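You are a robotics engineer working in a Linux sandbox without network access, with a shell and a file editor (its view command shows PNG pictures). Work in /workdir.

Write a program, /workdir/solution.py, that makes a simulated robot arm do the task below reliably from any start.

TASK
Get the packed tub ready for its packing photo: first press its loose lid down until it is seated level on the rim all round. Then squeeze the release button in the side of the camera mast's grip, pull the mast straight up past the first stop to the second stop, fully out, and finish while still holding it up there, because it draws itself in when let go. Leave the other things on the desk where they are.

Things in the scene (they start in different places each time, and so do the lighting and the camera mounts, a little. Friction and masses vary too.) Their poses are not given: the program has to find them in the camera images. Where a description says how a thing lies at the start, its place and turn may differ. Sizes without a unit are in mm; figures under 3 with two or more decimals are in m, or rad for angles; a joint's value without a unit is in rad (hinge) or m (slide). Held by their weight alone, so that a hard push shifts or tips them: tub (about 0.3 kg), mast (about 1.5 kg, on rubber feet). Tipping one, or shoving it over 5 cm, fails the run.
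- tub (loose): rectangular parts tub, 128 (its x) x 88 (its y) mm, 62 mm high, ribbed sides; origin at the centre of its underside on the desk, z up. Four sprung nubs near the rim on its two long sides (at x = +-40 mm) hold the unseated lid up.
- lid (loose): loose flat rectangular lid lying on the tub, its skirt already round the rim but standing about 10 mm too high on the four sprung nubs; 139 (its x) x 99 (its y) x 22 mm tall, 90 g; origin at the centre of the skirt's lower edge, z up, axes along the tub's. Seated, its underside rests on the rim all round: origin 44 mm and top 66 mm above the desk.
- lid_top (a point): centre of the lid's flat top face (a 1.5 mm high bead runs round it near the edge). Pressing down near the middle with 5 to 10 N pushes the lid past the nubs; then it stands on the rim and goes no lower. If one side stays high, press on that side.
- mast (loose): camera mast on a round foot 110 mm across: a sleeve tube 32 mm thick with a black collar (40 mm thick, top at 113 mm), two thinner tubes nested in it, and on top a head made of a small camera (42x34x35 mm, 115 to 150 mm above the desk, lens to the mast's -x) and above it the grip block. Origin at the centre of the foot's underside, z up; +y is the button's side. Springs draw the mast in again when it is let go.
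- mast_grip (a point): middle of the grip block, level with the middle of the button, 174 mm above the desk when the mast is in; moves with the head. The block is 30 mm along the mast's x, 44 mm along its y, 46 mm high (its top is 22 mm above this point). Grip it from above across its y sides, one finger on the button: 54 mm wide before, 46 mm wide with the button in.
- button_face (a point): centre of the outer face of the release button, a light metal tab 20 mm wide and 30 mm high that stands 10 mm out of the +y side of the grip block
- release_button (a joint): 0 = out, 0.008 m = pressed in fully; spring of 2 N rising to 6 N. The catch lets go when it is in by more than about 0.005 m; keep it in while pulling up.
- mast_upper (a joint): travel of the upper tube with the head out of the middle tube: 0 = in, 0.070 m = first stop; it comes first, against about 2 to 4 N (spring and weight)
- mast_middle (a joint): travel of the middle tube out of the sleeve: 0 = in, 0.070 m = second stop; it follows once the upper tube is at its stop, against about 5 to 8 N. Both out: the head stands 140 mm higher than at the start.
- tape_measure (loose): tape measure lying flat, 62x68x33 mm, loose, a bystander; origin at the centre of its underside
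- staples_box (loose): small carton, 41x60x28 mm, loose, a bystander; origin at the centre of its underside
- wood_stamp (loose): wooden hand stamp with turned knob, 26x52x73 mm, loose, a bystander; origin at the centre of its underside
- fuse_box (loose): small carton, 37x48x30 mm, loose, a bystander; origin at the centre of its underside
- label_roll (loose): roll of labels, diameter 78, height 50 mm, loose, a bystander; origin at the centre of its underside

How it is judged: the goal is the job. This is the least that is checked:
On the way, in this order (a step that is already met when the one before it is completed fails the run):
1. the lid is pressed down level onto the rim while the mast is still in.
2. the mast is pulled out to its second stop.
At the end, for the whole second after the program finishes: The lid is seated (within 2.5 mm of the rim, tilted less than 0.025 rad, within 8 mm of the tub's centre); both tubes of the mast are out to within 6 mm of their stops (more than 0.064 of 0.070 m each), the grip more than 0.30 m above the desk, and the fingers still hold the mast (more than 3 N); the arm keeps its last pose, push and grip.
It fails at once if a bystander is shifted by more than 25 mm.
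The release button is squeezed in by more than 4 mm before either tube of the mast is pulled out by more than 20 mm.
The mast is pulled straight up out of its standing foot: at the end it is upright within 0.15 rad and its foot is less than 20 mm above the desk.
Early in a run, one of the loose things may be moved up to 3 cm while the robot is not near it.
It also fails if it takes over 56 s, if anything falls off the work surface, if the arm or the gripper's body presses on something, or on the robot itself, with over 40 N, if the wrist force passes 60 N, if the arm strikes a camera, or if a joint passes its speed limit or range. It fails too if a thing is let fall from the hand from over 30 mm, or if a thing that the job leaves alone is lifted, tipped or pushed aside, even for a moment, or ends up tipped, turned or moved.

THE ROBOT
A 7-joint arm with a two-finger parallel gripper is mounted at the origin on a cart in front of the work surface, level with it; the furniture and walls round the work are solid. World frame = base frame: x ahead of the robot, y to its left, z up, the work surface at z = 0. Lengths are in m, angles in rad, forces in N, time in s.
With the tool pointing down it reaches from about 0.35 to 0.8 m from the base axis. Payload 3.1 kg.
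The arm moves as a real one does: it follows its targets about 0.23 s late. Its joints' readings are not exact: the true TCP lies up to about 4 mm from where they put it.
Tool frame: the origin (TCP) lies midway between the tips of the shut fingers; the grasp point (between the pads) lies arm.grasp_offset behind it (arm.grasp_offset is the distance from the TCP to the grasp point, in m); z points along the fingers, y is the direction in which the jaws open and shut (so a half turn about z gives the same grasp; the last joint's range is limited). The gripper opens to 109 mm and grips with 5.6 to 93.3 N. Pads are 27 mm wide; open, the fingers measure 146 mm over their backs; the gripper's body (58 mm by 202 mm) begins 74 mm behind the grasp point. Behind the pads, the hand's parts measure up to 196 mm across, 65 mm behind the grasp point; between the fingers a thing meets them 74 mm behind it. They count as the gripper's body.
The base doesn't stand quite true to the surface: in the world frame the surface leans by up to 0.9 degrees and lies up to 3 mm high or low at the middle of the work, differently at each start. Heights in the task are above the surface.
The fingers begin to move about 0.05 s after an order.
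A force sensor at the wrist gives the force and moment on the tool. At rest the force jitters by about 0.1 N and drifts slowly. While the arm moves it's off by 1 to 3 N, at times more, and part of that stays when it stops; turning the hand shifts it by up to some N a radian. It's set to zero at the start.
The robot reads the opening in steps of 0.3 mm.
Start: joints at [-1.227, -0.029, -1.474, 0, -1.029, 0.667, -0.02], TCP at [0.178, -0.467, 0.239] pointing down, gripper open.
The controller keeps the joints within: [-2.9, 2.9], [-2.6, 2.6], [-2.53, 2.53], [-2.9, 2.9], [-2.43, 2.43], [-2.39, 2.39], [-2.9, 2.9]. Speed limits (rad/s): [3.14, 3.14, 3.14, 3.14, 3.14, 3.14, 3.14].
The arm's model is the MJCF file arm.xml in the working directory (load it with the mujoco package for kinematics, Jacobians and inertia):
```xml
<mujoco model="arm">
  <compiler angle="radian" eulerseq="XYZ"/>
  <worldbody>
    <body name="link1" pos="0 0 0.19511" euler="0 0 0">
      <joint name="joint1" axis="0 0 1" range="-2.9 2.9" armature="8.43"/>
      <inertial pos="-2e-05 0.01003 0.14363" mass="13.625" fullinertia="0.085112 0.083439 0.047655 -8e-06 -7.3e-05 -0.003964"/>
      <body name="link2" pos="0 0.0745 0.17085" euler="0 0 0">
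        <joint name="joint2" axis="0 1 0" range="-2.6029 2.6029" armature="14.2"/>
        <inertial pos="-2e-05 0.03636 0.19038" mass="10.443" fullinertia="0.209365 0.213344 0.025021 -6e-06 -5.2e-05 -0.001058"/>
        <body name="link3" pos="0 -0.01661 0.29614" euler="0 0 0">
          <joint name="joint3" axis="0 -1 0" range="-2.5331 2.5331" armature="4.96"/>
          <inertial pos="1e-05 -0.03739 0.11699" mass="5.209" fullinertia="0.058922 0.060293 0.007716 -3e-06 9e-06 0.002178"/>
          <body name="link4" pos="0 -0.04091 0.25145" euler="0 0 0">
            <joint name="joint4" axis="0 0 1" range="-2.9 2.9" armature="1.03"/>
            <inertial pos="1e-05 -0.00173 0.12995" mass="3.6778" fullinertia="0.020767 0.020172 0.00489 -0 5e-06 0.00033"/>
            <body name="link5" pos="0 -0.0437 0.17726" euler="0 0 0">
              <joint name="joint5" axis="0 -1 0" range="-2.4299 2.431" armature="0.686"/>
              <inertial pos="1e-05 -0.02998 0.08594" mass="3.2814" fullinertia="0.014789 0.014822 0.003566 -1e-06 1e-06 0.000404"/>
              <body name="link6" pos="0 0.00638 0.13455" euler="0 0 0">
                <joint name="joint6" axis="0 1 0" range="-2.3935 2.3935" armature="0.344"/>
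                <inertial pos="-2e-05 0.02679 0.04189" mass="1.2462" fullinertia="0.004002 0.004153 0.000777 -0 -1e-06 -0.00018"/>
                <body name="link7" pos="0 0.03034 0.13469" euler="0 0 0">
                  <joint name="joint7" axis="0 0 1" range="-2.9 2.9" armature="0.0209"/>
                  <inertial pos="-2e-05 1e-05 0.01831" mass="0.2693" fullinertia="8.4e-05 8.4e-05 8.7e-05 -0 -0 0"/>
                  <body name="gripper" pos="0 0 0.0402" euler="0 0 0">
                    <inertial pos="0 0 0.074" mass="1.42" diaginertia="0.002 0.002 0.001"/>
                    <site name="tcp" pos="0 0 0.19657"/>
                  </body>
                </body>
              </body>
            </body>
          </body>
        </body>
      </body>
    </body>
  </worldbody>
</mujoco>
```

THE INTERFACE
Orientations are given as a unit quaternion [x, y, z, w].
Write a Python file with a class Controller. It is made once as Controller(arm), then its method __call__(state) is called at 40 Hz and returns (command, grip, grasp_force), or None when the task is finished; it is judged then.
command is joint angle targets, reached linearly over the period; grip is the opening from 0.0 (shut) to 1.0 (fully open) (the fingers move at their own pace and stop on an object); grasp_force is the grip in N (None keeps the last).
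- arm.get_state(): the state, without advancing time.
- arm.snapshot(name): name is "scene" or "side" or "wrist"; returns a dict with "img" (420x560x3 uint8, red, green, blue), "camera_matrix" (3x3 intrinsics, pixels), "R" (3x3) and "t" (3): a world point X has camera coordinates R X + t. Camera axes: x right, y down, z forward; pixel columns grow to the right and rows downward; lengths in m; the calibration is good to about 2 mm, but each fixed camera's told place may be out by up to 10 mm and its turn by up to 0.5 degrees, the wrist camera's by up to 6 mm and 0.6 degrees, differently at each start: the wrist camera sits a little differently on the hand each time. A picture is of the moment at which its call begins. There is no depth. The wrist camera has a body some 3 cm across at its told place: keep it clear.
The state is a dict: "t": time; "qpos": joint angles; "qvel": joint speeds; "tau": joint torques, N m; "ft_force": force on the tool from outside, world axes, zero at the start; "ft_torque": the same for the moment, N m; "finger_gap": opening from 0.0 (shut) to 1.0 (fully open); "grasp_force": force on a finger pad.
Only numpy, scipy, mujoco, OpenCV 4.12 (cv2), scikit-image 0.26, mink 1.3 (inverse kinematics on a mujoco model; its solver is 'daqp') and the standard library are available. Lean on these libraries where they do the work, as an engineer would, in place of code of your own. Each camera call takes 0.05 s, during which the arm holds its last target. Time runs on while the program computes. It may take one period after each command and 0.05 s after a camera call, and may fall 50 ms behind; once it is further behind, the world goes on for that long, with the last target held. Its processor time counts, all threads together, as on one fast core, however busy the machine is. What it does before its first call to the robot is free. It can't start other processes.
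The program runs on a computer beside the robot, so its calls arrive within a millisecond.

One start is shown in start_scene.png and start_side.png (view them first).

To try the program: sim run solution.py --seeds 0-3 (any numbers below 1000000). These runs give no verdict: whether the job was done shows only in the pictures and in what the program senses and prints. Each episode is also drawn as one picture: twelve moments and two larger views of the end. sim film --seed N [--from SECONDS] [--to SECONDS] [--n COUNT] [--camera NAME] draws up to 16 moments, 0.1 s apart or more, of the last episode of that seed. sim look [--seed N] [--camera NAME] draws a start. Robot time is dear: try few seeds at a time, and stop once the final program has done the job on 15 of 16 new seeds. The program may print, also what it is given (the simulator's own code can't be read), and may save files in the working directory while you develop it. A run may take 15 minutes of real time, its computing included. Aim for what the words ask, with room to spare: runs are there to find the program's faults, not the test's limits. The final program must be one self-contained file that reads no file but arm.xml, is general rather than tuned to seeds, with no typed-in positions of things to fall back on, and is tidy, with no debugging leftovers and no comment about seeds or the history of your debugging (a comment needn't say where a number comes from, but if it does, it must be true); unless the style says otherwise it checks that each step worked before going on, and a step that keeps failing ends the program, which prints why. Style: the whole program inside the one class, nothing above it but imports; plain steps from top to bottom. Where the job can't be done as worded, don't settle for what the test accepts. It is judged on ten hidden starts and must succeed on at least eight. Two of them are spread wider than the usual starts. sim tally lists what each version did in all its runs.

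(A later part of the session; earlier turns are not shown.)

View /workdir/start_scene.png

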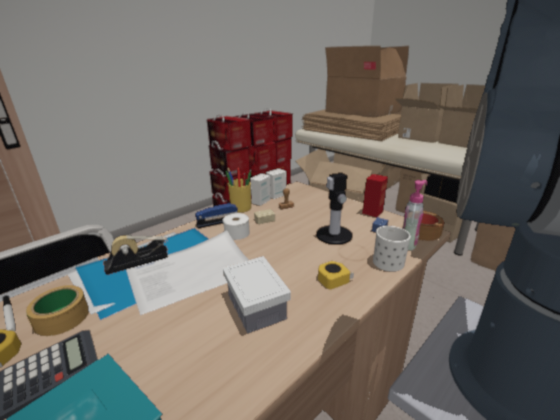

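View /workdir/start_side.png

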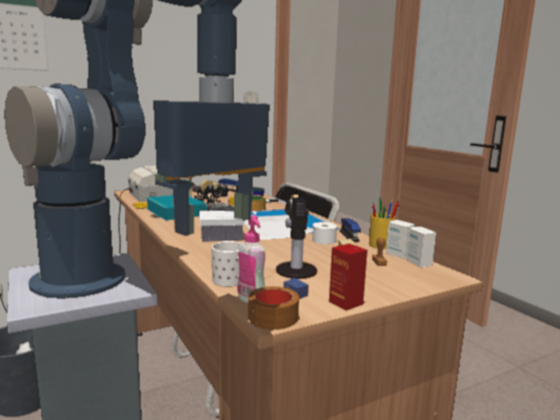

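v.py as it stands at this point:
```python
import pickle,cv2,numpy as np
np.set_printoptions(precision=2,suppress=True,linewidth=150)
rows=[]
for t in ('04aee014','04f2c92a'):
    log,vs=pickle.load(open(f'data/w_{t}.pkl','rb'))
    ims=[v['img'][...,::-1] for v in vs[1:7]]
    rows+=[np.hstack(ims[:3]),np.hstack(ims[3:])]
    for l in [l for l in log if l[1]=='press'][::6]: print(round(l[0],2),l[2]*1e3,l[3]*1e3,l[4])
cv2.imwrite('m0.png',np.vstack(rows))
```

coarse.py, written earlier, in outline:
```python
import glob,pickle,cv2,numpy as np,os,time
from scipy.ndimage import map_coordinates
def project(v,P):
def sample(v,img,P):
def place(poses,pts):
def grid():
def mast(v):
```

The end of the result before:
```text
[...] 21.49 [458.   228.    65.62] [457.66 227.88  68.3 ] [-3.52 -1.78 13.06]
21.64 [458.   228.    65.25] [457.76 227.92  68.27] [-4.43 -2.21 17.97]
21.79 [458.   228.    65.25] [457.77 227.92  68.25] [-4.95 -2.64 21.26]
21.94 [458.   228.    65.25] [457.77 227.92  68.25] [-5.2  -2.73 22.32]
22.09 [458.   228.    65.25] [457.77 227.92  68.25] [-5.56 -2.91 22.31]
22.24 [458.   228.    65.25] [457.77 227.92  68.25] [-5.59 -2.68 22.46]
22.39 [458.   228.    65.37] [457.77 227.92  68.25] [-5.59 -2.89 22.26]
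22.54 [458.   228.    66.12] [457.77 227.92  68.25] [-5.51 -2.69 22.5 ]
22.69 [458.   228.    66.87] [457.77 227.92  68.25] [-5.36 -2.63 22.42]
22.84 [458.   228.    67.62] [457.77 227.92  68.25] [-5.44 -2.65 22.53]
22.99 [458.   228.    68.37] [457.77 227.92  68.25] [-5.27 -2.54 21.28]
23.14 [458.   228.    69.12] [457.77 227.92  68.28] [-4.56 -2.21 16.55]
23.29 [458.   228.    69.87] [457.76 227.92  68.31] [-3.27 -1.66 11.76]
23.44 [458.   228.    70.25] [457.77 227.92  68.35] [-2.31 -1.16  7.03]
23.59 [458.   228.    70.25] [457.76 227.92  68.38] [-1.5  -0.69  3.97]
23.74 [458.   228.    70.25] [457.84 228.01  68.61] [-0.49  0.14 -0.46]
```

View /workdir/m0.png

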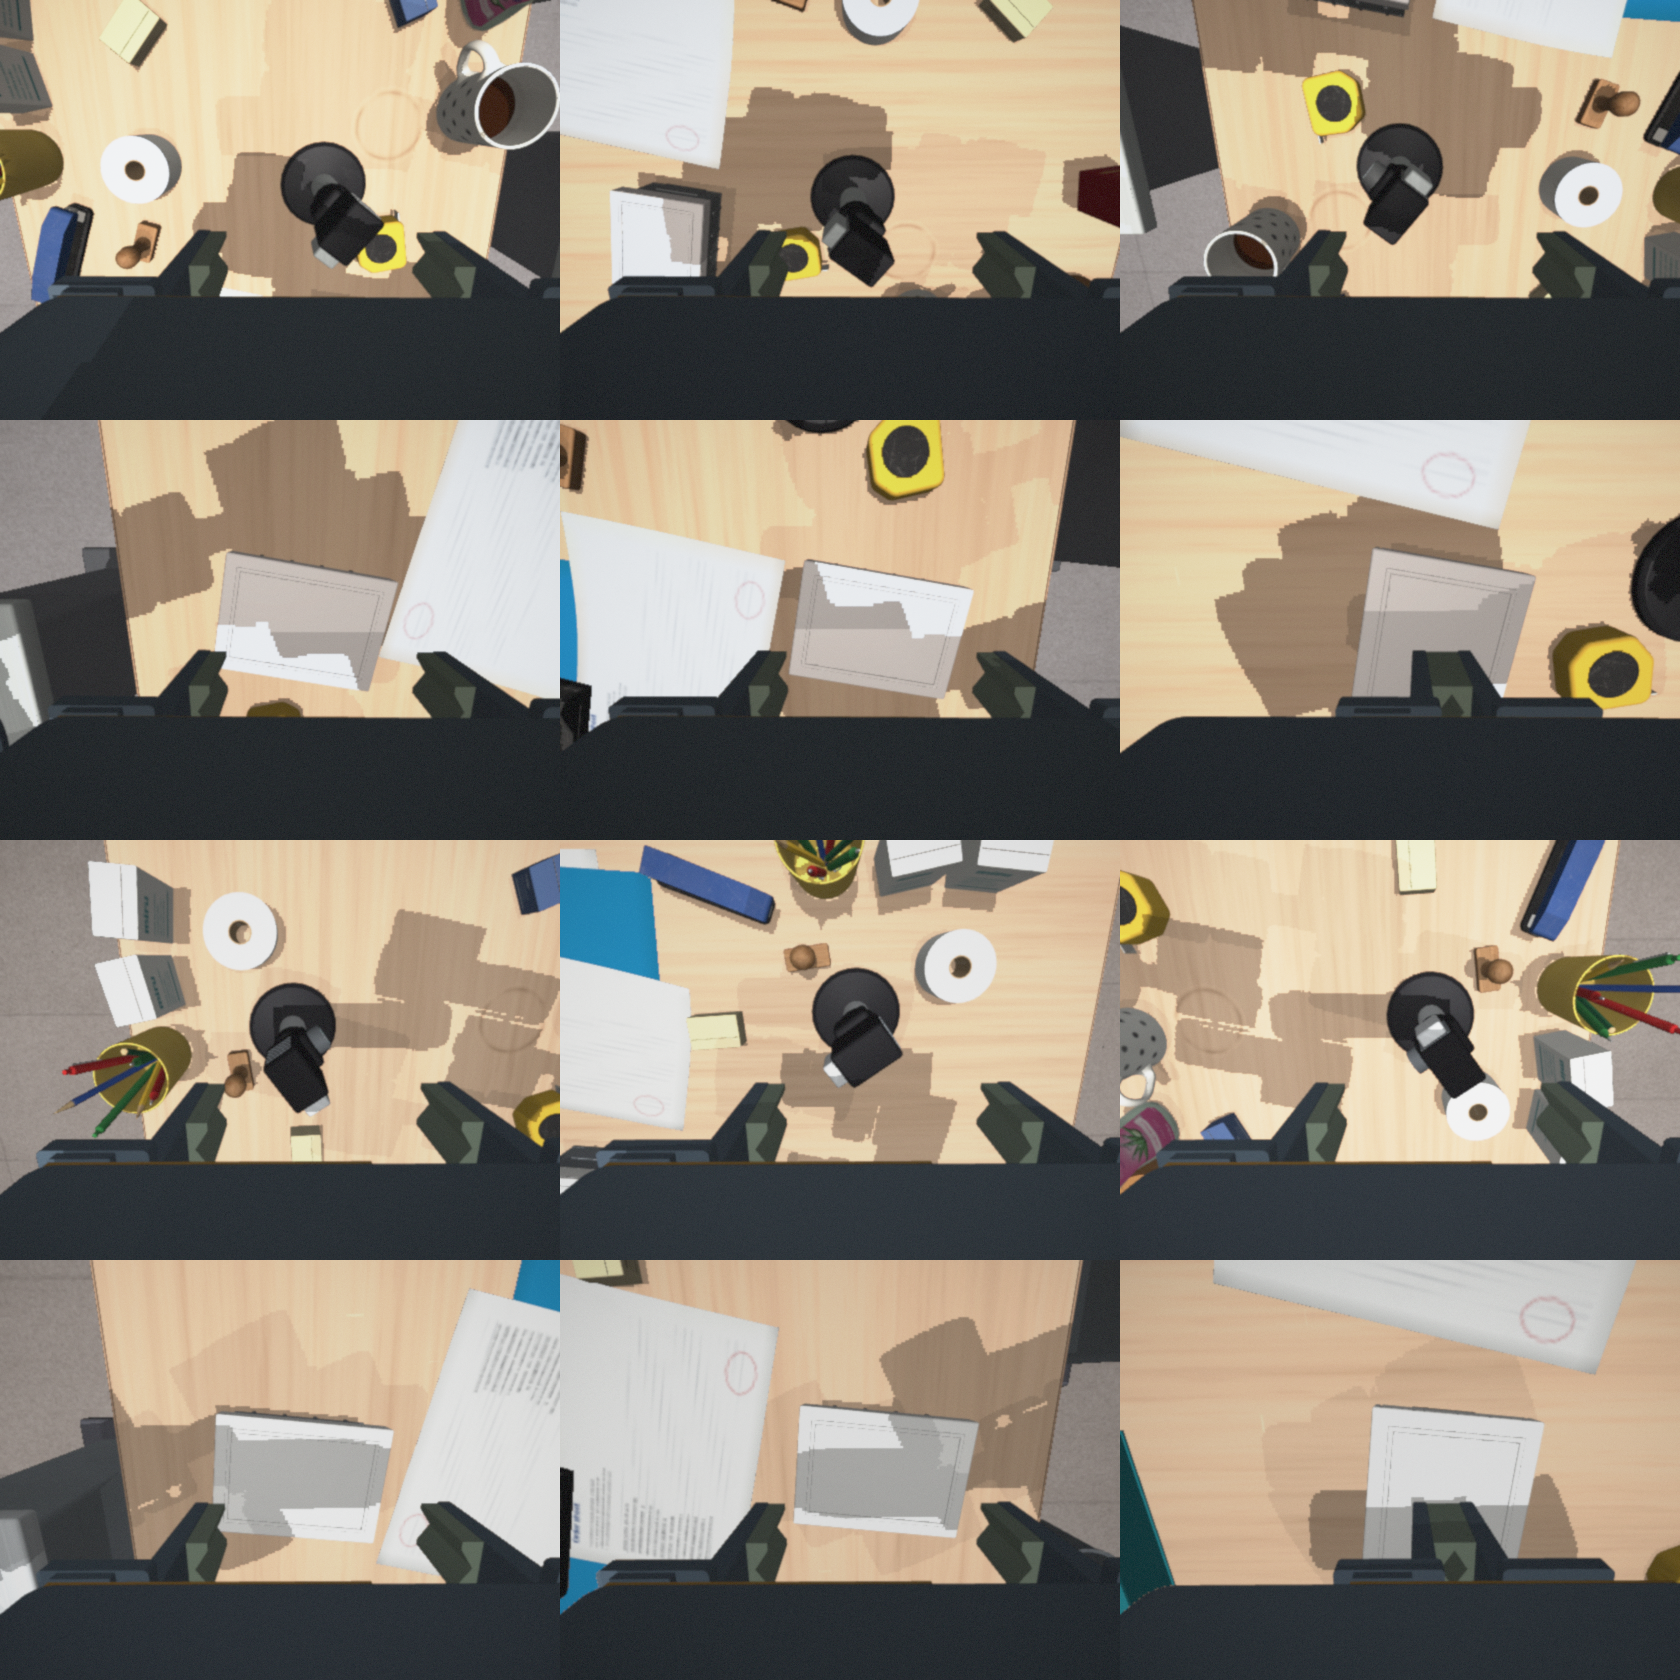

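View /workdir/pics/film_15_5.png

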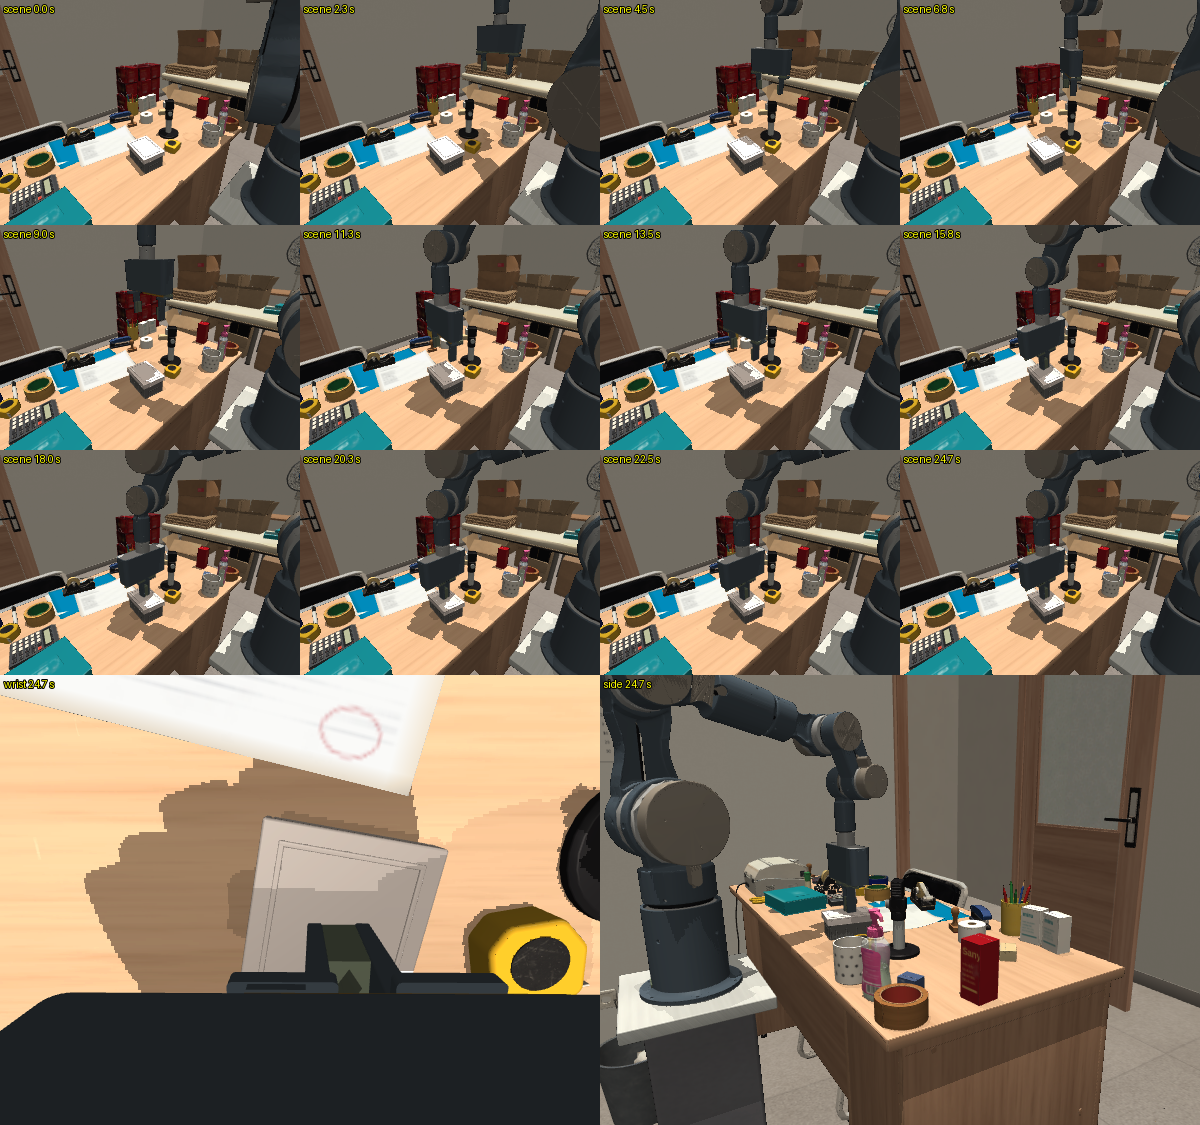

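```bash
cd /workdir; cat > v.py <<'E'
import pickle,cv2,numpy as np
rows=[]
for t in ('04aee014','04f2c92a'):
    log,vs=pickle.load(open(f'data/w_{t}.pkl','rb'))
    rows.append(np.hstack([cv2.resize((255*(v['img'][110:300,225:395,::-1]/255.)**.6).astype(np.uint8),None,fx=3.5,fy=3.5,interpolation=cv2.INTER_CUBIC) for v in vs[1:4]]))
cv2.imwrite('m0.png',np.vstack(rows))
E
python v.py
```

View /workdir/m0.png

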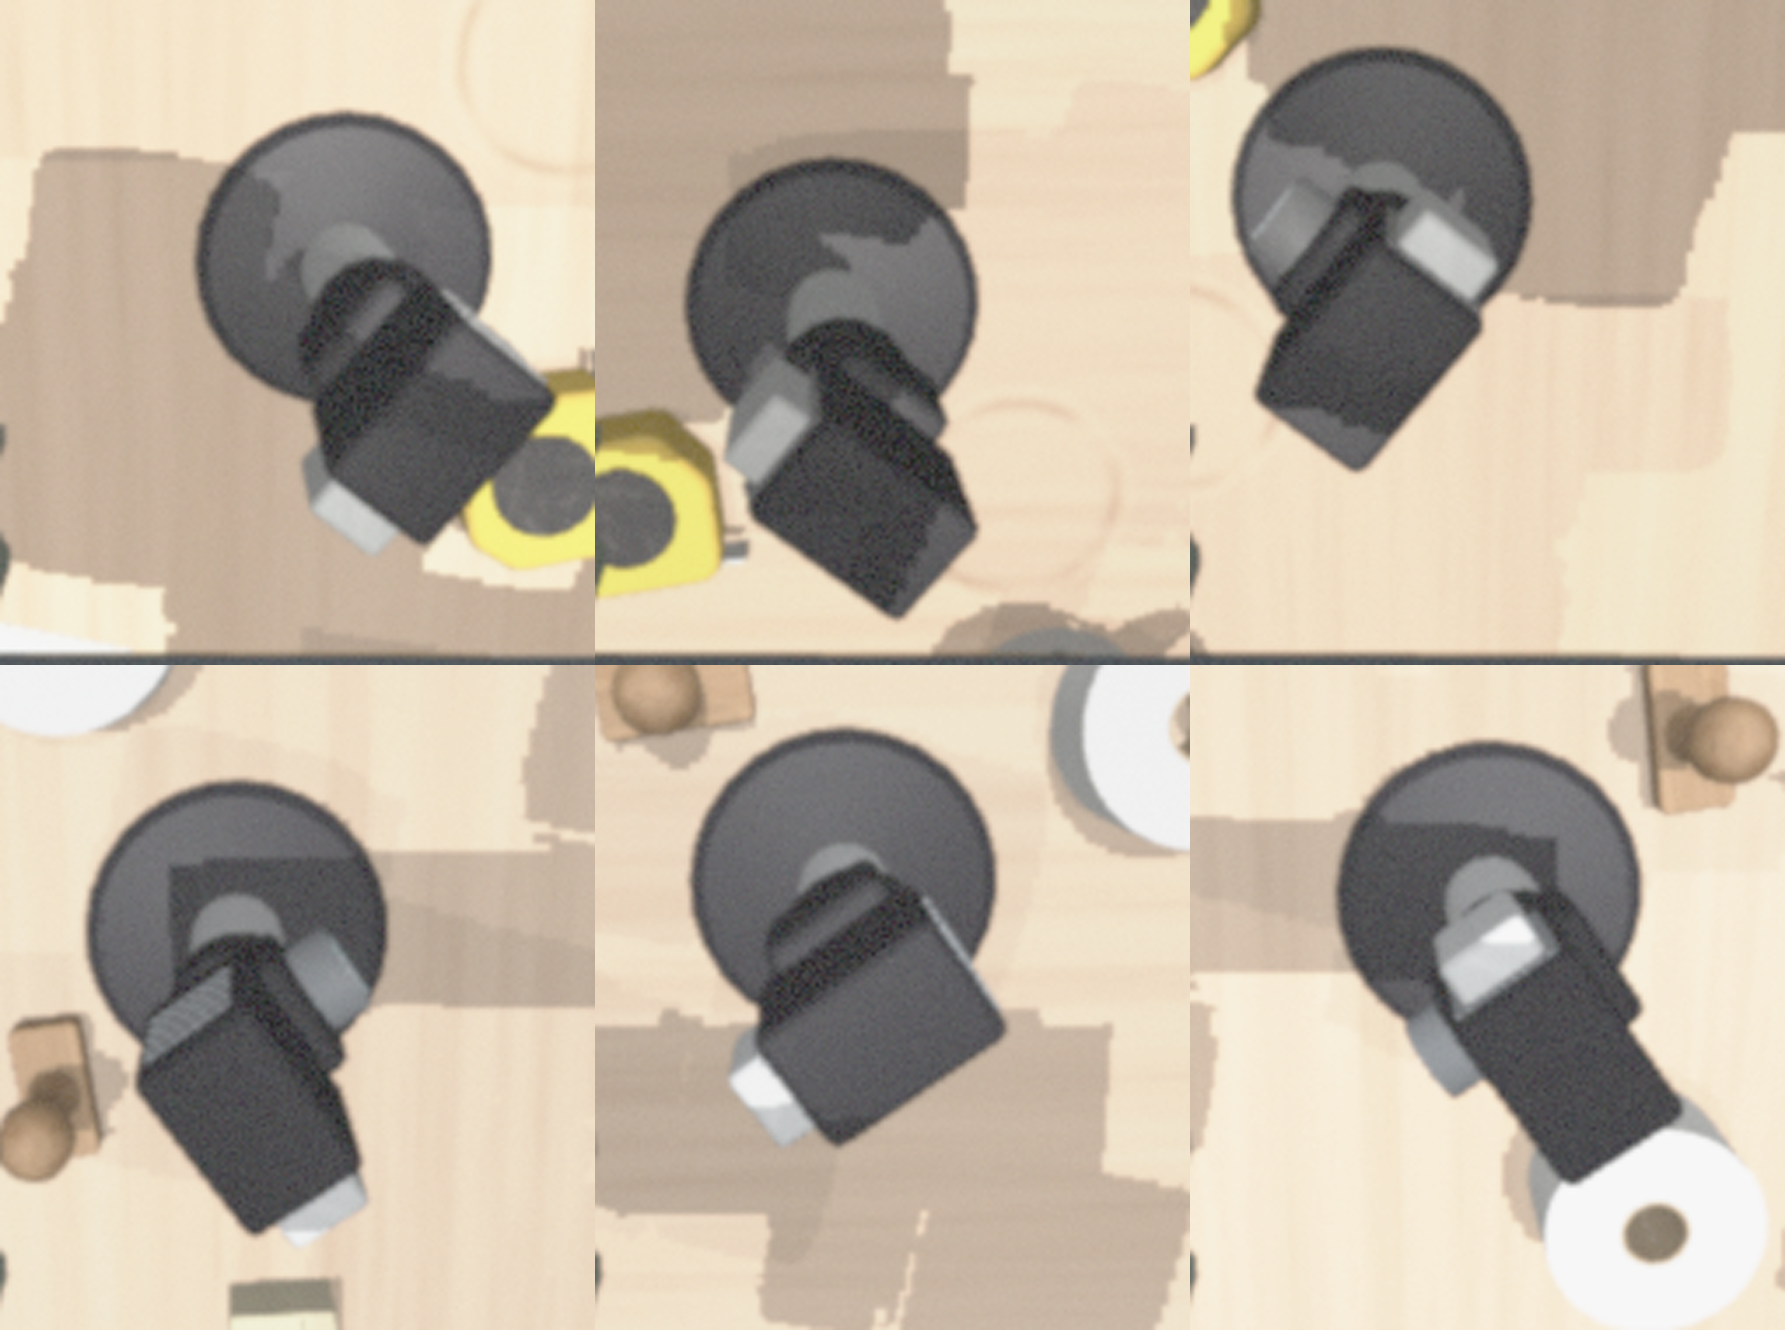

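```bash
cd /workdir; cat > fine.py <<'E'
from coarse import *
from scipy.optimize import minimize
np.set_printoptions(precision=4,suppress=True,linewidth=150)
def rect(hx,hy,z,n=8):
    u=np.linspace(-1,1,n)
    return lambda d:np.array([p for s in (1,-1) for p in [(s*(hx+d),.9*hy*a,z) for a in u]+[(.9*hx*a,s*(hy+d),z) for a in u]])
def circ(r,z):
    a=np.linspace(0,2*np.pi,32,endpoint=False)
    return lambda d:np.c_[(r+d)*np.cos(a),(r+d)*np.sin(a),np.full(32,z)]
def fit(v,F,outline,g,span,step,yaws):
    def score(P,d):
        P=np.atleast_2d(P)
        return np.concatenate([np.tanh(sample(v,F,place(p,outline(d)))-sample(v,F,place(p,outline(-d)))).mean(1) for p in np.array_split(P,len(P)//20000+1)])
    o=np.arange(-span,span+step/2,step)
    P=np.stack(np.meshgrid(g[0]+o,g[1]+o,yaws),-1).reshape(-1,3)
    s=score(P,step); b=P[s.argmax()]
    far=np.abs(np.sin(P[:,2]-b[2]))>.4
    alt=s[far].max() if far.any() else 0; sb=s.max()
    for d in (step/2,step/4,step/8):
        o=np.linspace(-2,2,9)
        P=b+np.stack(np.meshgrid(o*d,o*d,o*d/np.abs(outline(0)[:,:2]).max()),-1).reshape(-1,3)
        s=score(P,max(2*d,.0012)); b=P[s.argmax()]
    return b,s.max(),sb,alt
def feats(v):
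    im=cv2.GaussianBlur(v['img'].astype(np.float32),(0,0),.8)
    return np.log(im[...,0]+20)/1.0, (im[...,0]-im[...,2])/(im.sum(2)+30)/.1
if __name__=='__main__':
  rows=[]
  for t in ('04aee014','04f2c92a'):
    log,vs=pickle.load(open(f'data/w_{t}.pkl','rb'))
    P,s=lid(vs[0]); L=P[s.argmax()]; P,s=mast(vs[0]); M=P[s.argmax()]
    ims=[]
    for v in vs[1:6]:
        D,C=feats(v); im=cv2.resize(v['img'][...,::-1],None,fx=2,fy=2); t0=time.process_time()
        if v['tag']=='mast':
            f=fit(v,D,circ(.055,.005),M,.06,.003,[0]); print('foot',*f)
            o=rect(.015,.022,.196); r=fit(v,D,o,f[0],.008,.002,np.arange(0,np.pi,.08))
        else:
            o=rect(.0695,.0495,.076); r=fit(v,C,o,L,.05,.004,L[2]+np.arange(-.4,.4,.05))
        print(v['tag'],*r,time.process_time()-t0)
        for p in project(v,place(r[0][None],o(0))[0]): cv2.circle(im,tuple((p*2+.5).round().astype(int)),1,(0,255,0),-1)
        ims.append(im[200:620,420:840])
    rows.append(np.hstack(ims))
  cv2.imwrite('m0.png',np.vstack(rows))
E
python fine.py
```

View /workdir/m0.png

```text
foot [ 0.4996 -0.0687  0.0375] 0.38760906 0.64320886 0
mast [ 0.5019 -0.0764  2.497 ] 0.446908 0.5304087 0.3131727 0.02730396200000018
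foot [ 0.5066 -0.0674  0.0443] 0.3615526 0.55541337 0
mast [ 0.5122 -0.0705  2.4573] 0.50396734 0.6110101 0.3898053 0.025882501999999974
foot [ 0.5058 -0.0614  0.092 ] 0.38061827 0.6129898 0
mast [ 0.5046 -0.0592  2.5027] 0.54502916 0.6575196 0.37858 0.025975038999999978
lid [0.453  0.1658 2.9703] 0.42450243 0.5463681 0.19450757 0.046089822999999974
lid [0.4485 0.1533 2.9671] 0.5783137 0.7379929 0 0.03486822599999995
foot [ 0.6986 -0.1314 -0.017 ] 0.4833458 0.6465256 0
mast [ 0.6995 -0.1351  0.6055] 0.555899 0.6267304 0.37619734 0.02135094599999987
foot [ 0.6994 -0.1357  0.0205] 0.4914597 0.6494283 0
mast [ 0.7037 -0.1368  0.6343] 0.5081942 0.5041352 0.37230158 0.021247494999999894
foot [ 0.7037 -0.1351  0.0409] 0.47432303 0.6418247 0
mast [ 0.7061 -0.1336  0.623 ] 0.60588604 0.67584586 0.3532796 0.020873595000000078
lid [0.4528 0.2218 3.0638] 0.32846826 0.6152013 0.18139455 0.03458173700000011
lid [0.4458 0.225  3.0563] 0.33330035 0.74863625 0.20928036 0.03566509700000009
```

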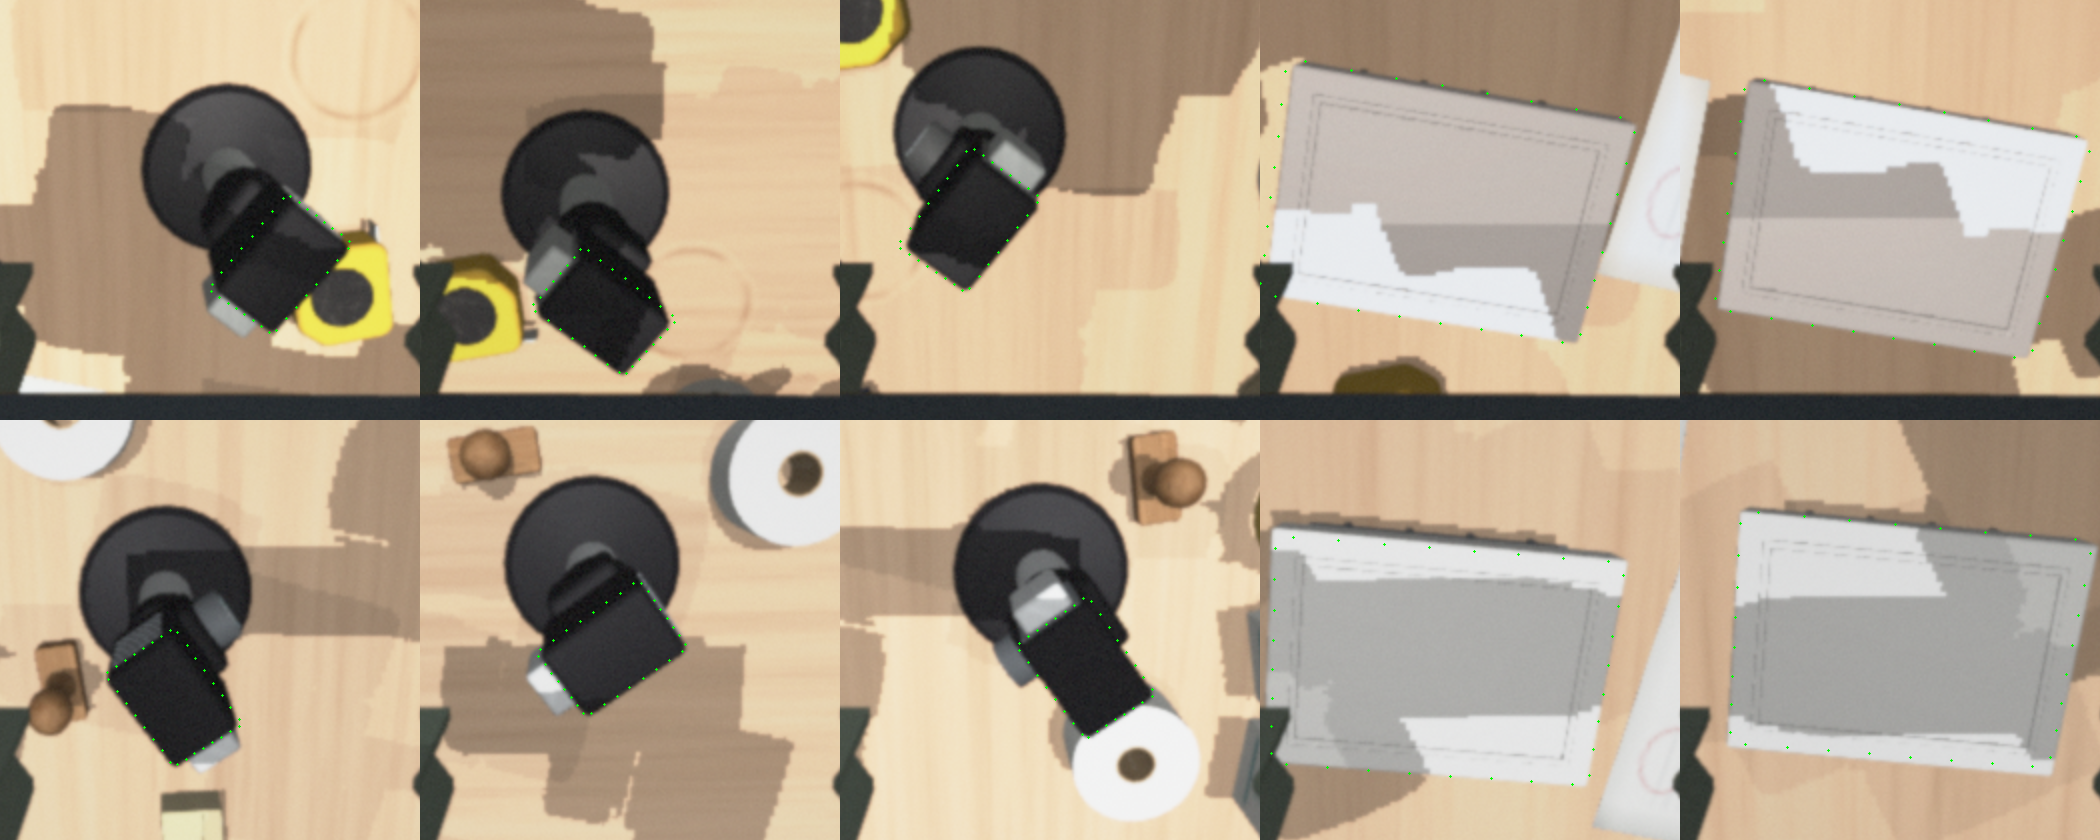

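```bash
cd /workdir; cat > c2.py <<'E'
from coarse import *
from scipy.ndimage import maximum_filter
G=np.mgrid[0.25:0.85:0.005,-0.5:0.5:0.005]; g=G.reshape(2,-1).T
def ms(v):
    o=-v['R'].T@v['t']
    poses=np.c_[g,np.arctan2(o[1]-g[:,1],o[0]-g[:,0])]
    L=np.log(v['img'].max(2).astype(np.float32)+20)
    a=np.linspace(-2,2,9); ring=lambda r,z:np.c_[r*np.cos(a),r*np.sin(a),np.full(len(a),z)]
    col=lambda zs,w:np.array([[0.01,y,z] for z in zs for y in (-w,w)])
    S=lambda p:sample(v,L,place(poses,p))
    foot=S(ring(0.04,0.01)); desk=S(ring(0.075,0)); tube=S(col([.035,.05,.065,.08],.006)); head=S(col([.105,.115,.155,.17,.185],.008))
    foot,desk,tube,head=[np.median(x,1) for x in (foot,desk,tube,head)]
    return np.minimum(desk,tube)-np.maximum(foot,head)
for f in sorted(glob.glob('data/s_*.pkl'),key=os.path.getmtime):
    D=pickle.load(open(f,'rb')); r=[]
    a,b=[ms(D[n]).reshape(G[0].shape) for n in ('scene','side')]
    for s in (a,b,a+maximum_filter(b,9).clip(0)):
        s=s.ravel(); i=s.argmax(); far=np.hypot(*(g-g[i]).T)>.08
        r.append(f"{g[i].round(3)} {s[i]:.2f} / {s[far].max():.2f} {g[far][s[far].argmax()].round(2)} |")
    print(*r)
E
python c2.py
```

```text
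[ 0.605 -0.115] 0.60 / 0.41 [0.8  0.48] | [ 0.605 -0.14 ] 1.45 / 0.93 [0.41 0.17] | [ 0.59  -0.155] 2.05 / 0.90 [0.43 0.21] |
[ 0.64 -0.15] 0.89 / 0.47 [0.8  0.49] | [ 0.605 -0.14 ] 1.51 / 0.87 [0.6 0.4] | [ 0.625 -0.12 ] 2.22 / 0.87 [0.59 0.38] |
[ 0.605 -0.1  ] 1.21 / 0.52 [0.77 0.48] | [ 0.61  -0.105] 1.27 / 0.75 [0.38 0.21] | [ 0.605 -0.1  ] 2.48 / 0.79 [ 0.64 -0.18] |
[ 0.6  -0.15] 1.01 / 0.46 [0.76 0.47] | [ 0.595 -0.21 ] 1.28 / 0.85 [0.46 0.15] | [ 0.61  -0.175] 2.19 / 0.91 [0.48 0.16] |
[ 0.54 -0.19] 0.66 / 0.64 [0.78 0.48] | [ 0.51 -0.15] 1.14 / 0.85 [0.46 0.2 ] | [ 0.54 -0.19] 1.70 / 1.02 [ 0.55 -0.11] |
[ 0.54  -0.105] 0.88 / 0.53 [0.8  0.47] | [ 0.545 -0.08 ] 1.39 / 0.95 [0.45 0.19] | [ 0.555 -0.07 ] 2.25 / 1.12 [ 0.72 -0.12] |
[0.8   0.485] 0.69 / 0.59 [ 0.68 -0.12] | [ 0.65  -0.085] 0.97 / 0.76 [0.48 0.26] | [ 0.67  -0.115] 1.36 / 0.70 [0.5  0.25] |
[ 0.57  -0.085] 0.72 / 0.58 [0.8  0.48] | [ 0.58  -0.055] 1.11 / 0.83 [0.4  0.17] | [ 0.57  -0.085] 1.78 / 0.93 [0.4  0.14] |
[ 0.665 -0.28 ] 0.62 / 0.41 [0.78 0.46] | [0.41  0.325] 0.68 / 0.68 [0.6  0.42] | [ 0.66  -0.245] 1.02 / 0.79 [0.59 0.46] |
[ 0.44 -0.07] 0.99 / 0.50 [0.78 0.49] | [0.445 0.175] 0.66 / 0.62 [0.56 0.2 ] | [ 0.44 -0.07] 1.19 / 0.85 [0.44 0.17] |
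[ 0.585 -0.14 ] 0.60 / 0.49 [0.41 0.1 ] | [ 0.6 -0.1] 0.83 / 0.64 [0.4  0.22] | [ 0.585 -0.14 ] 1.42 / 0.89 [ 0.62 -0.07] |
[ 0.56 -0.23] 1.19 / 0.53 [0.76 0.47] | [ 0.565 -0.25 ] 0.60 / 0.48 [ 0.84 -0.3 ] | [ 0.56 -0.23] 1.79 / 0.76 [ 0.8  -0.31] |
```

```bash
cd /workdir; cat > c2.py <<'E'
from coarse import *
from scipy.ndimage import maximum_filter
G=np.mgrid[0.25:0.85:0.005,-0.5:0.5:0.005]; g=G.reshape(2,-1).T
def ms(v):
    o=-v['R'].T@v['t']
    poses=np.c_[g,np.arctan2(o[1]-g[:,1],o[0]-g[:,0])]
    L=np.log(v['img'].max(2).astype(np.float32)+20)
    a=np.linspace(-2,2,9); ring=lambda r,z:np.c_[r*np.cos(a),r*np.sin(a),np.full(len(a),z)]
    col=lambda zs,w:np.array([[0.01,y,z] for z in zs for y in (-w,w)])
    S=lambda p:sample(v,L,place(poses,p))
    foot=S(ring(0.038,0.01)); desk=S(ring(0.08,0)); tube=S(col([.035,.05,.065,.08],.006)); head=S(col([.105,.115,.155,.17,.185],.008))
    hi=lambda x,k=1:x.mean(1)+k*x.std(1); lo=lambda x,k=1:x.mean(1)-k*x.std(1)
    return [lo(desk)+lo(tube)-hi(foot)-hi(head), lo(desk)+lo(tube)-hi(foot)-hi(head,0),lo(desk,.5)+lo(tube,2)-hi(foot,2)-hi(head,0), np.minimum(lo(desk,0),lo(tube))-np.maximum(hi(foot,0),hi(head,0))]
R=[]
for f in sorted(glob.glob('data/s_*.pkl'),key=os.path.getmtime):
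    D=pickle.load(open(f,'rb')); R.append([ms(D[n]) for n in ('scene','side')])
for k in range(4):
  print(k)
  for A,B in R:
    a,b=A[k].reshape(G[0].shape),B[k].reshape(G[0].shape); r=[]
    for s in (a,b,a+maximum_filter(b,9).clip(0)*.5):
        s=s.ravel(); i=s.argmax(); far=np.hypot(*(g-g[i]).T)>.1
        r.append(f"{g[i].round(3)} {s[i]:.2f} / {s[far].max():.2f} {g[far][s[far].argmax()].round(2)} |")
    print(*r)
E
python c2.py
```

```text
0
[ 0.58  -0.125] 1.40 / 0.53 [0.66 0.09] | [ 0.575 -0.165] 2.26 / 0.65 [0.47 0.18] | [ 0.58  -0.125] 2.45 / 0.53 [0.66 0.09] |
[ 0.635 -0.135] 2.02 / 0.60 [0.7  0.03] | [ 0.61  -0.175] 1.02 / 0.78 [ 0.58 -0.01] | [ 0.635 -0.135] 2.50 / 0.64 [0.7  0.03] |
[ 0.595 -0.1  ] 2.28 / 0.40 [0.82 0.29] | [ 0.64 -0.11] 1.30 / 1.09 [0.64 0.08] | [ 0.6   -0.105] 2.70 / 0.59 [0.48 0.02] |
[ 0.59 -0.15] 1.80 / 0.72 [0.66 0.12] | [ 0.595 -0.2  ] 1.48 / 0.95 [0.6  0.01] | [ 0.6   -0.165] 2.42 / 0.76 [0.59 0.01] |
[ 0.535 -0.16 ] 1.49 / 0.71 [0.69 0.12] | [ 0.53  -0.165] 2.15 / 0.64 [ 0.44 -0.06] | [ 0.535 -0.16 ] 2.57 / 0.71 [0.69 0.12] |
[ 0.52  -0.065] 2.04 / 0.87 [0.68 0.12] | [ 0.515 -0.09 ] 2.19 / 0.80 [0.46 0.21] | [ 0.52  -0.065] 3.11 / 0.89 [0.44 0.17] |
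[ 0.68  -0.125] 1.07 / 0.53 [0.7  0.12] | [ 0.68 -0.13] 1.20 / 0.96 [0.64 0.07] | [ 0.68  -0.125] 1.67 / 0.53 [0.7  0.12] |
[ 0.585 -0.07 ] 1.44 / 0.74 [0.66 0.1 ] | [ 0.59  -0.065] 1.78 / 0.55 [0.51 0.15] | [ 0.585 -0.07 ] 2.33 / 0.74 [0.66 0.1 ] |
[ 0.655 -0.25 ] 1.50 / 0.68 [0.69 0.1 ] | [ 0.61  -0.065] 0.95 / 0.79 [ 0.63 -0.28] | [ 0.655 -0.25 ] 1.89 / 0.70 [0.63 0.02] |
[ 0.41  -0.055] 1.95 / 0.59 [0.67 0.14] | [0.595 0.025] 0.67 / 0.52 [0.26 0.18] | [ 0.41  -0.055] 2.14 / 0.69 [0.81 0.29] |
[ 0.575 -0.11 ] 1.36 / 0.57 [0.67 0.11] | [ 0.58  -0.095] 1.50 / 0.87 [0.46 0.2 ] | [ 0.575 -0.11 ] 2.11 / 0.57 [0.67 0.11] |
[ 0.56  -0.235] 2.21 / 0.58 [0.66 0.12] | [ 0.615 -0.03 ] 0.87 / 0.72 [0.62 0.07] | [ 0.56  -0.235] 2.51 / 0.66 [0.66 0.12] |
1
[ 0.585 -0.125] 1.44 / 0.65 [0.66 0.09] | [ 0.575 -0.165] 2.42 / 1.22 [0.58 0.02] | [ 0.59 -0.14] 2.60 / 0.76 [0.64 0.1 ] |
[ 0.635 -0.135] 2.17 / 0.94 [0.66 0.39] | [ 0.58  -0.015] 1.40 / 1.17 [ 0.61 -0.18] | [ 0.635 -0.135] 2.75 / 1.14 [0.7  0.04] |
[ 0.605 -0.11 ] 2.36 / 0.94 [0.65 0.39] | [0.635 0.07 ] 1.66 / 1.55 [ 0.62 -0.12] | [ 0.605 -0.11 ] 3.14 / 1.32 [0.67 0.15] |
[ 0.595 -0.145] 2.28 / 1.01 [ 0.33 -0.36] | [ 0.59  -0.205] 1.55 / 1.50 [0.6  0.01] | [ 0.605 -0.165] 2.93 / 1.23 [0.66 0.12] |
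[ 0.535 -0.165] 1.54 / 0.84 [0.69 0.12] | [ 0.515 -0.18 ] 2.23 / 1.03 [0.7  0.03] | [ 0.535 -0.165] 2.65 / 0.91 [0.7  0.03] |
[ 0.54 -0.08] 2.28 / 1.15 [0.7  0.11] | [ 0.515 -0.09 ] 2.43 / 1.30 [0.46 0.21] | [ 0.535 -0.075] 3.48 / 1.37 [0.7 0.1] |
[ 0.68  -0.125] 1.37 / 0.94 [0.7  0.41] | [0.635 0.065] 1.46 / 1.23 [ 0.68 -0.13] | [ 0.68  -0.125] 1.99 / 1.16 [0.72 0.11] |
[ 0.585 -0.07 ] 1.51 / 0.87 [0.66 0.1 ] | [ 0.59  -0.065] 1.85 / 1.03 [0.43 0.2 ] | [ 0.585 -0.07 ] 2.44 / 1.00 [0.4  0.17] |
[ 0.66 -0.26] 1.58 / 0.80 [0.69 0.1 ] | [0.605 0.005] 1.20 / 0.94 [ 0.6  -0.09] | [ 0.66 -0.26] 2.00 / 0.92 [0.62 0.02] |
[ 0.42  -0.065] 2.12 / 0.97 [0.66 0.15] | [0.59 0.01] 1.00 / 0.84 [0.46 0.19] | [ 0.42  -0.065] 2.43 / 1.02 [0.66 0.15] |
[ 0.58  -0.115] 1.39 / 0.64 [0.67 0.11] | [ 0.58  -0.095] 1.54 / 1.20 [0.46 0.2 ] | [ 0.58  -0.115] 2.16 / 0.74 [0.65 0.12] |
[ 0.57  -0.245] 2.39 / 0.86 [ 0.31 -0.38] | [0.61  0.045] 1.11 / 0.83 [ 0.6  -0.05] | [ 0.57  -0.245] 2.71 / 1.11 [0.66 0.12] |
2
[ 0.585 -0.135] 1.38 / 0.57 [0.67 0.11] | [ 0.575 -0.165] 2.47 / 1.29 [0.58 0.02] | [ 0.59 -0.14] 2.58 / 0.78 [0.59 0.  ] |
[ 0.64  -0.135] 2.09 / 0.89 [0.66 0.39] | [ 0.58  -0.015] 1.34 / 1.05 [ 0.63 -0.15] | [ 0.64  -0.135] 2.62 / 0.99 [0.55 0.02] |
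[ 0.605 -0.11 ] 2.23 / 0.88 [0.65 0.39] | [0.635 0.07 ] 1.65 / 1.32 [ 0.62 -0.12] | [ 0.605 -0.11 ] 2.89 / 1.22 [0.66 0.15] |
[ 0.595 -0.145] 2.18 / 0.96 [0.67 0.12] | [0.605 0.01 ] 1.56 / 1.09 [ 0.58 -0.21] | [ 0.605 -0.165] 2.55 / 1.15 [0.58 0.01] |
[ 0.535 -0.165] 1.51 / 0.83 [0.69 0.12] | [ 0.52  -0.175] 2.18 / 0.86 [0.6  0.06] | [ 0.535 -0.165] 2.60 / 0.83 [0.69 0.12] |
[ 0.535 -0.075] 2.14 / 1.13 [0.7  0.11] | [ 0.515 -0.09 ] 2.43 / 1.14 [0.47 0.23] | [ 0.535 -0.075] 3.36 / 1.33 [0.7 0.1] |
[ 0.68  -0.125] 1.33 / 1.00 [0.7  0.41] | [0.625 0.075] 1.38 / 0.80 [0.72 0.28] | [ 0.68  -0.125] 1.70 / 1.11 [0.56 0.  ] |
[ 0.585 -0.07 ] 1.47 / 0.84 [0.66 0.1 ] | [ 0.585 -0.075] 1.71 / 0.98 [0.43 0.21] | [ 0.585 -0.07 ] 2.32 / 1.00 [0.65 0.1 ] |
[ 0.66 -0.26] 1.54 / 0.76 [0.69 0.1 ] | [0.605 0.005] 1.19 / 0.93 [ 0.6  -0.09] | [ 0.66 -0.26] 1.84 / 0.91 [0.62 0.02] |
[ 0.41  -0.055] 2.09 / 0.95 [0.66 0.15] | [0.59 0.01] 0.89 / 0.70 [0.46 0.19] | [ 0.41  -0.055] 2.37 / 1.00 [0.66 0.15] |
[ 0.58  -0.115] 1.39 / 0.58 [0.67 0.11] | [ 0.57 -0.12] 1.45 / 1.13 [0.46 0.2 ] | [ 0.58  -0.115] 2.12 / 0.74 [0.65 0.12] |
[ 0.57  -0.245] 2.24 / 0.77 [ 0.34 -0.46] | [0.61  0.045] 1.10 / 0.80 [ 0.6  -0.05] | [ 0.57  -0.245] 2.46 / 1.00 [0.65 0.12] |
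3
[ 0.595 -0.13 ] 0.51 / 0.24 [0.79 0.2 ] | [ 0.57 -0.16] 1.29 / 0.47 [0.45 0.18] | [ 0.595 -0.13 ] 1.13 / 0.26 [ 0.74 -0.24] |
[ 0.64  -0.135] 0.69 / 0.31 [0.48 0.01] | [ 0.605 -0.14 ] 0.69 / 0.45 [0.37 0.48] | [ 0.635 -0.135] 1.01 / 0.45 [0.7  0.03] |
[ 0.61 -0.11] 1.10 / 0.35 [ 0.84 -0.08] | [ 0.62 -0.12] 0.99 / 0.54 [0.38 0.22] | [ 0.61 -0.11] 1.59 / 0.40 [ 0.84 -0.07] |
[ 0.59  -0.145] 0.91 / 0.25 [0.77 0.46] | [ 0.59  -0.195] 0.85 / 0.50 [0.47 0.17] | [ 0.61 -0.17] 1.32 / 0.39 [0.61 0.46] |
[ 0.535 -0.17 ] 0.50 / 0.31 [0.78 0.46] | [ 0.535 -0.17 ] 0.81 / 0.59 [0.72 0.05] | [ 0.535 -0.17 ] 0.91 / 0.39 [0.71 0.01] |
[ 0.53 -0.08] 0.77 / 0.33 [ 0.62 -0.24] | [ 0.515 -0.09 ] 1.03 / 0.73 [0.46 0.22] | [ 0.53 -0.08] 1.29 / 0.45 [ 0.72 -0.12] |
[ 0.68  -0.125] 0.51 / 0.34 [0.8 0.5] | [ 0.675 -0.12 ] 0.74 / 0.51 [0.83 0.34] | [ 0.68  -0.125] 0.88 / 0.34 [ 0.76 -0.48] |
[ 0.585 -0.1  ] 0.39 / 0.28 [0.78 0.21] | [ 0.575 -0.06 ] 0.67 / 0.51 [0.43 0.21] | [ 0.585 -0.1  ] 0.72 / 0.30 [ 0.75 -0.15] |
[ 0.665 -0.265] 0.54 / 0.21 [0.78 0.46] | [0.415 0.345] 0.44 / 0.42 [0.62 0.45] | [ 0.665 -0.265] 0.65 / 0.41 [0.61 0.46] |
[ 0.415 -0.06 ] 0.94 / 0.28 [0.78 0.22] | [0.455 0.195] 0.43 / 0.37 [0.27 0.2 ] | [ 0.415 -0.06 ] 0.99 / 0.37 [0.6  0.46] |
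[ 0.58 -0.12] 0.51 / 0.26 [ 0.74 -0.24] | [ 0.57 -0.12] 0.73 / 0.57 [0.47 0.2 ] | [ 0.58 -0.12] 0.88 / 0.29 [ 0.74 -0.23] |
[ 0.57 -0.24] 1.17 / 0.30 [ 0.44 -0.05] | [ 0.575 -0.23 ] 0.44 / 0.28 [ 0.82 -0.32] | [ 0.57 -0.24] 1.39 / 0.32 [ 0.44 -0.05] |
```

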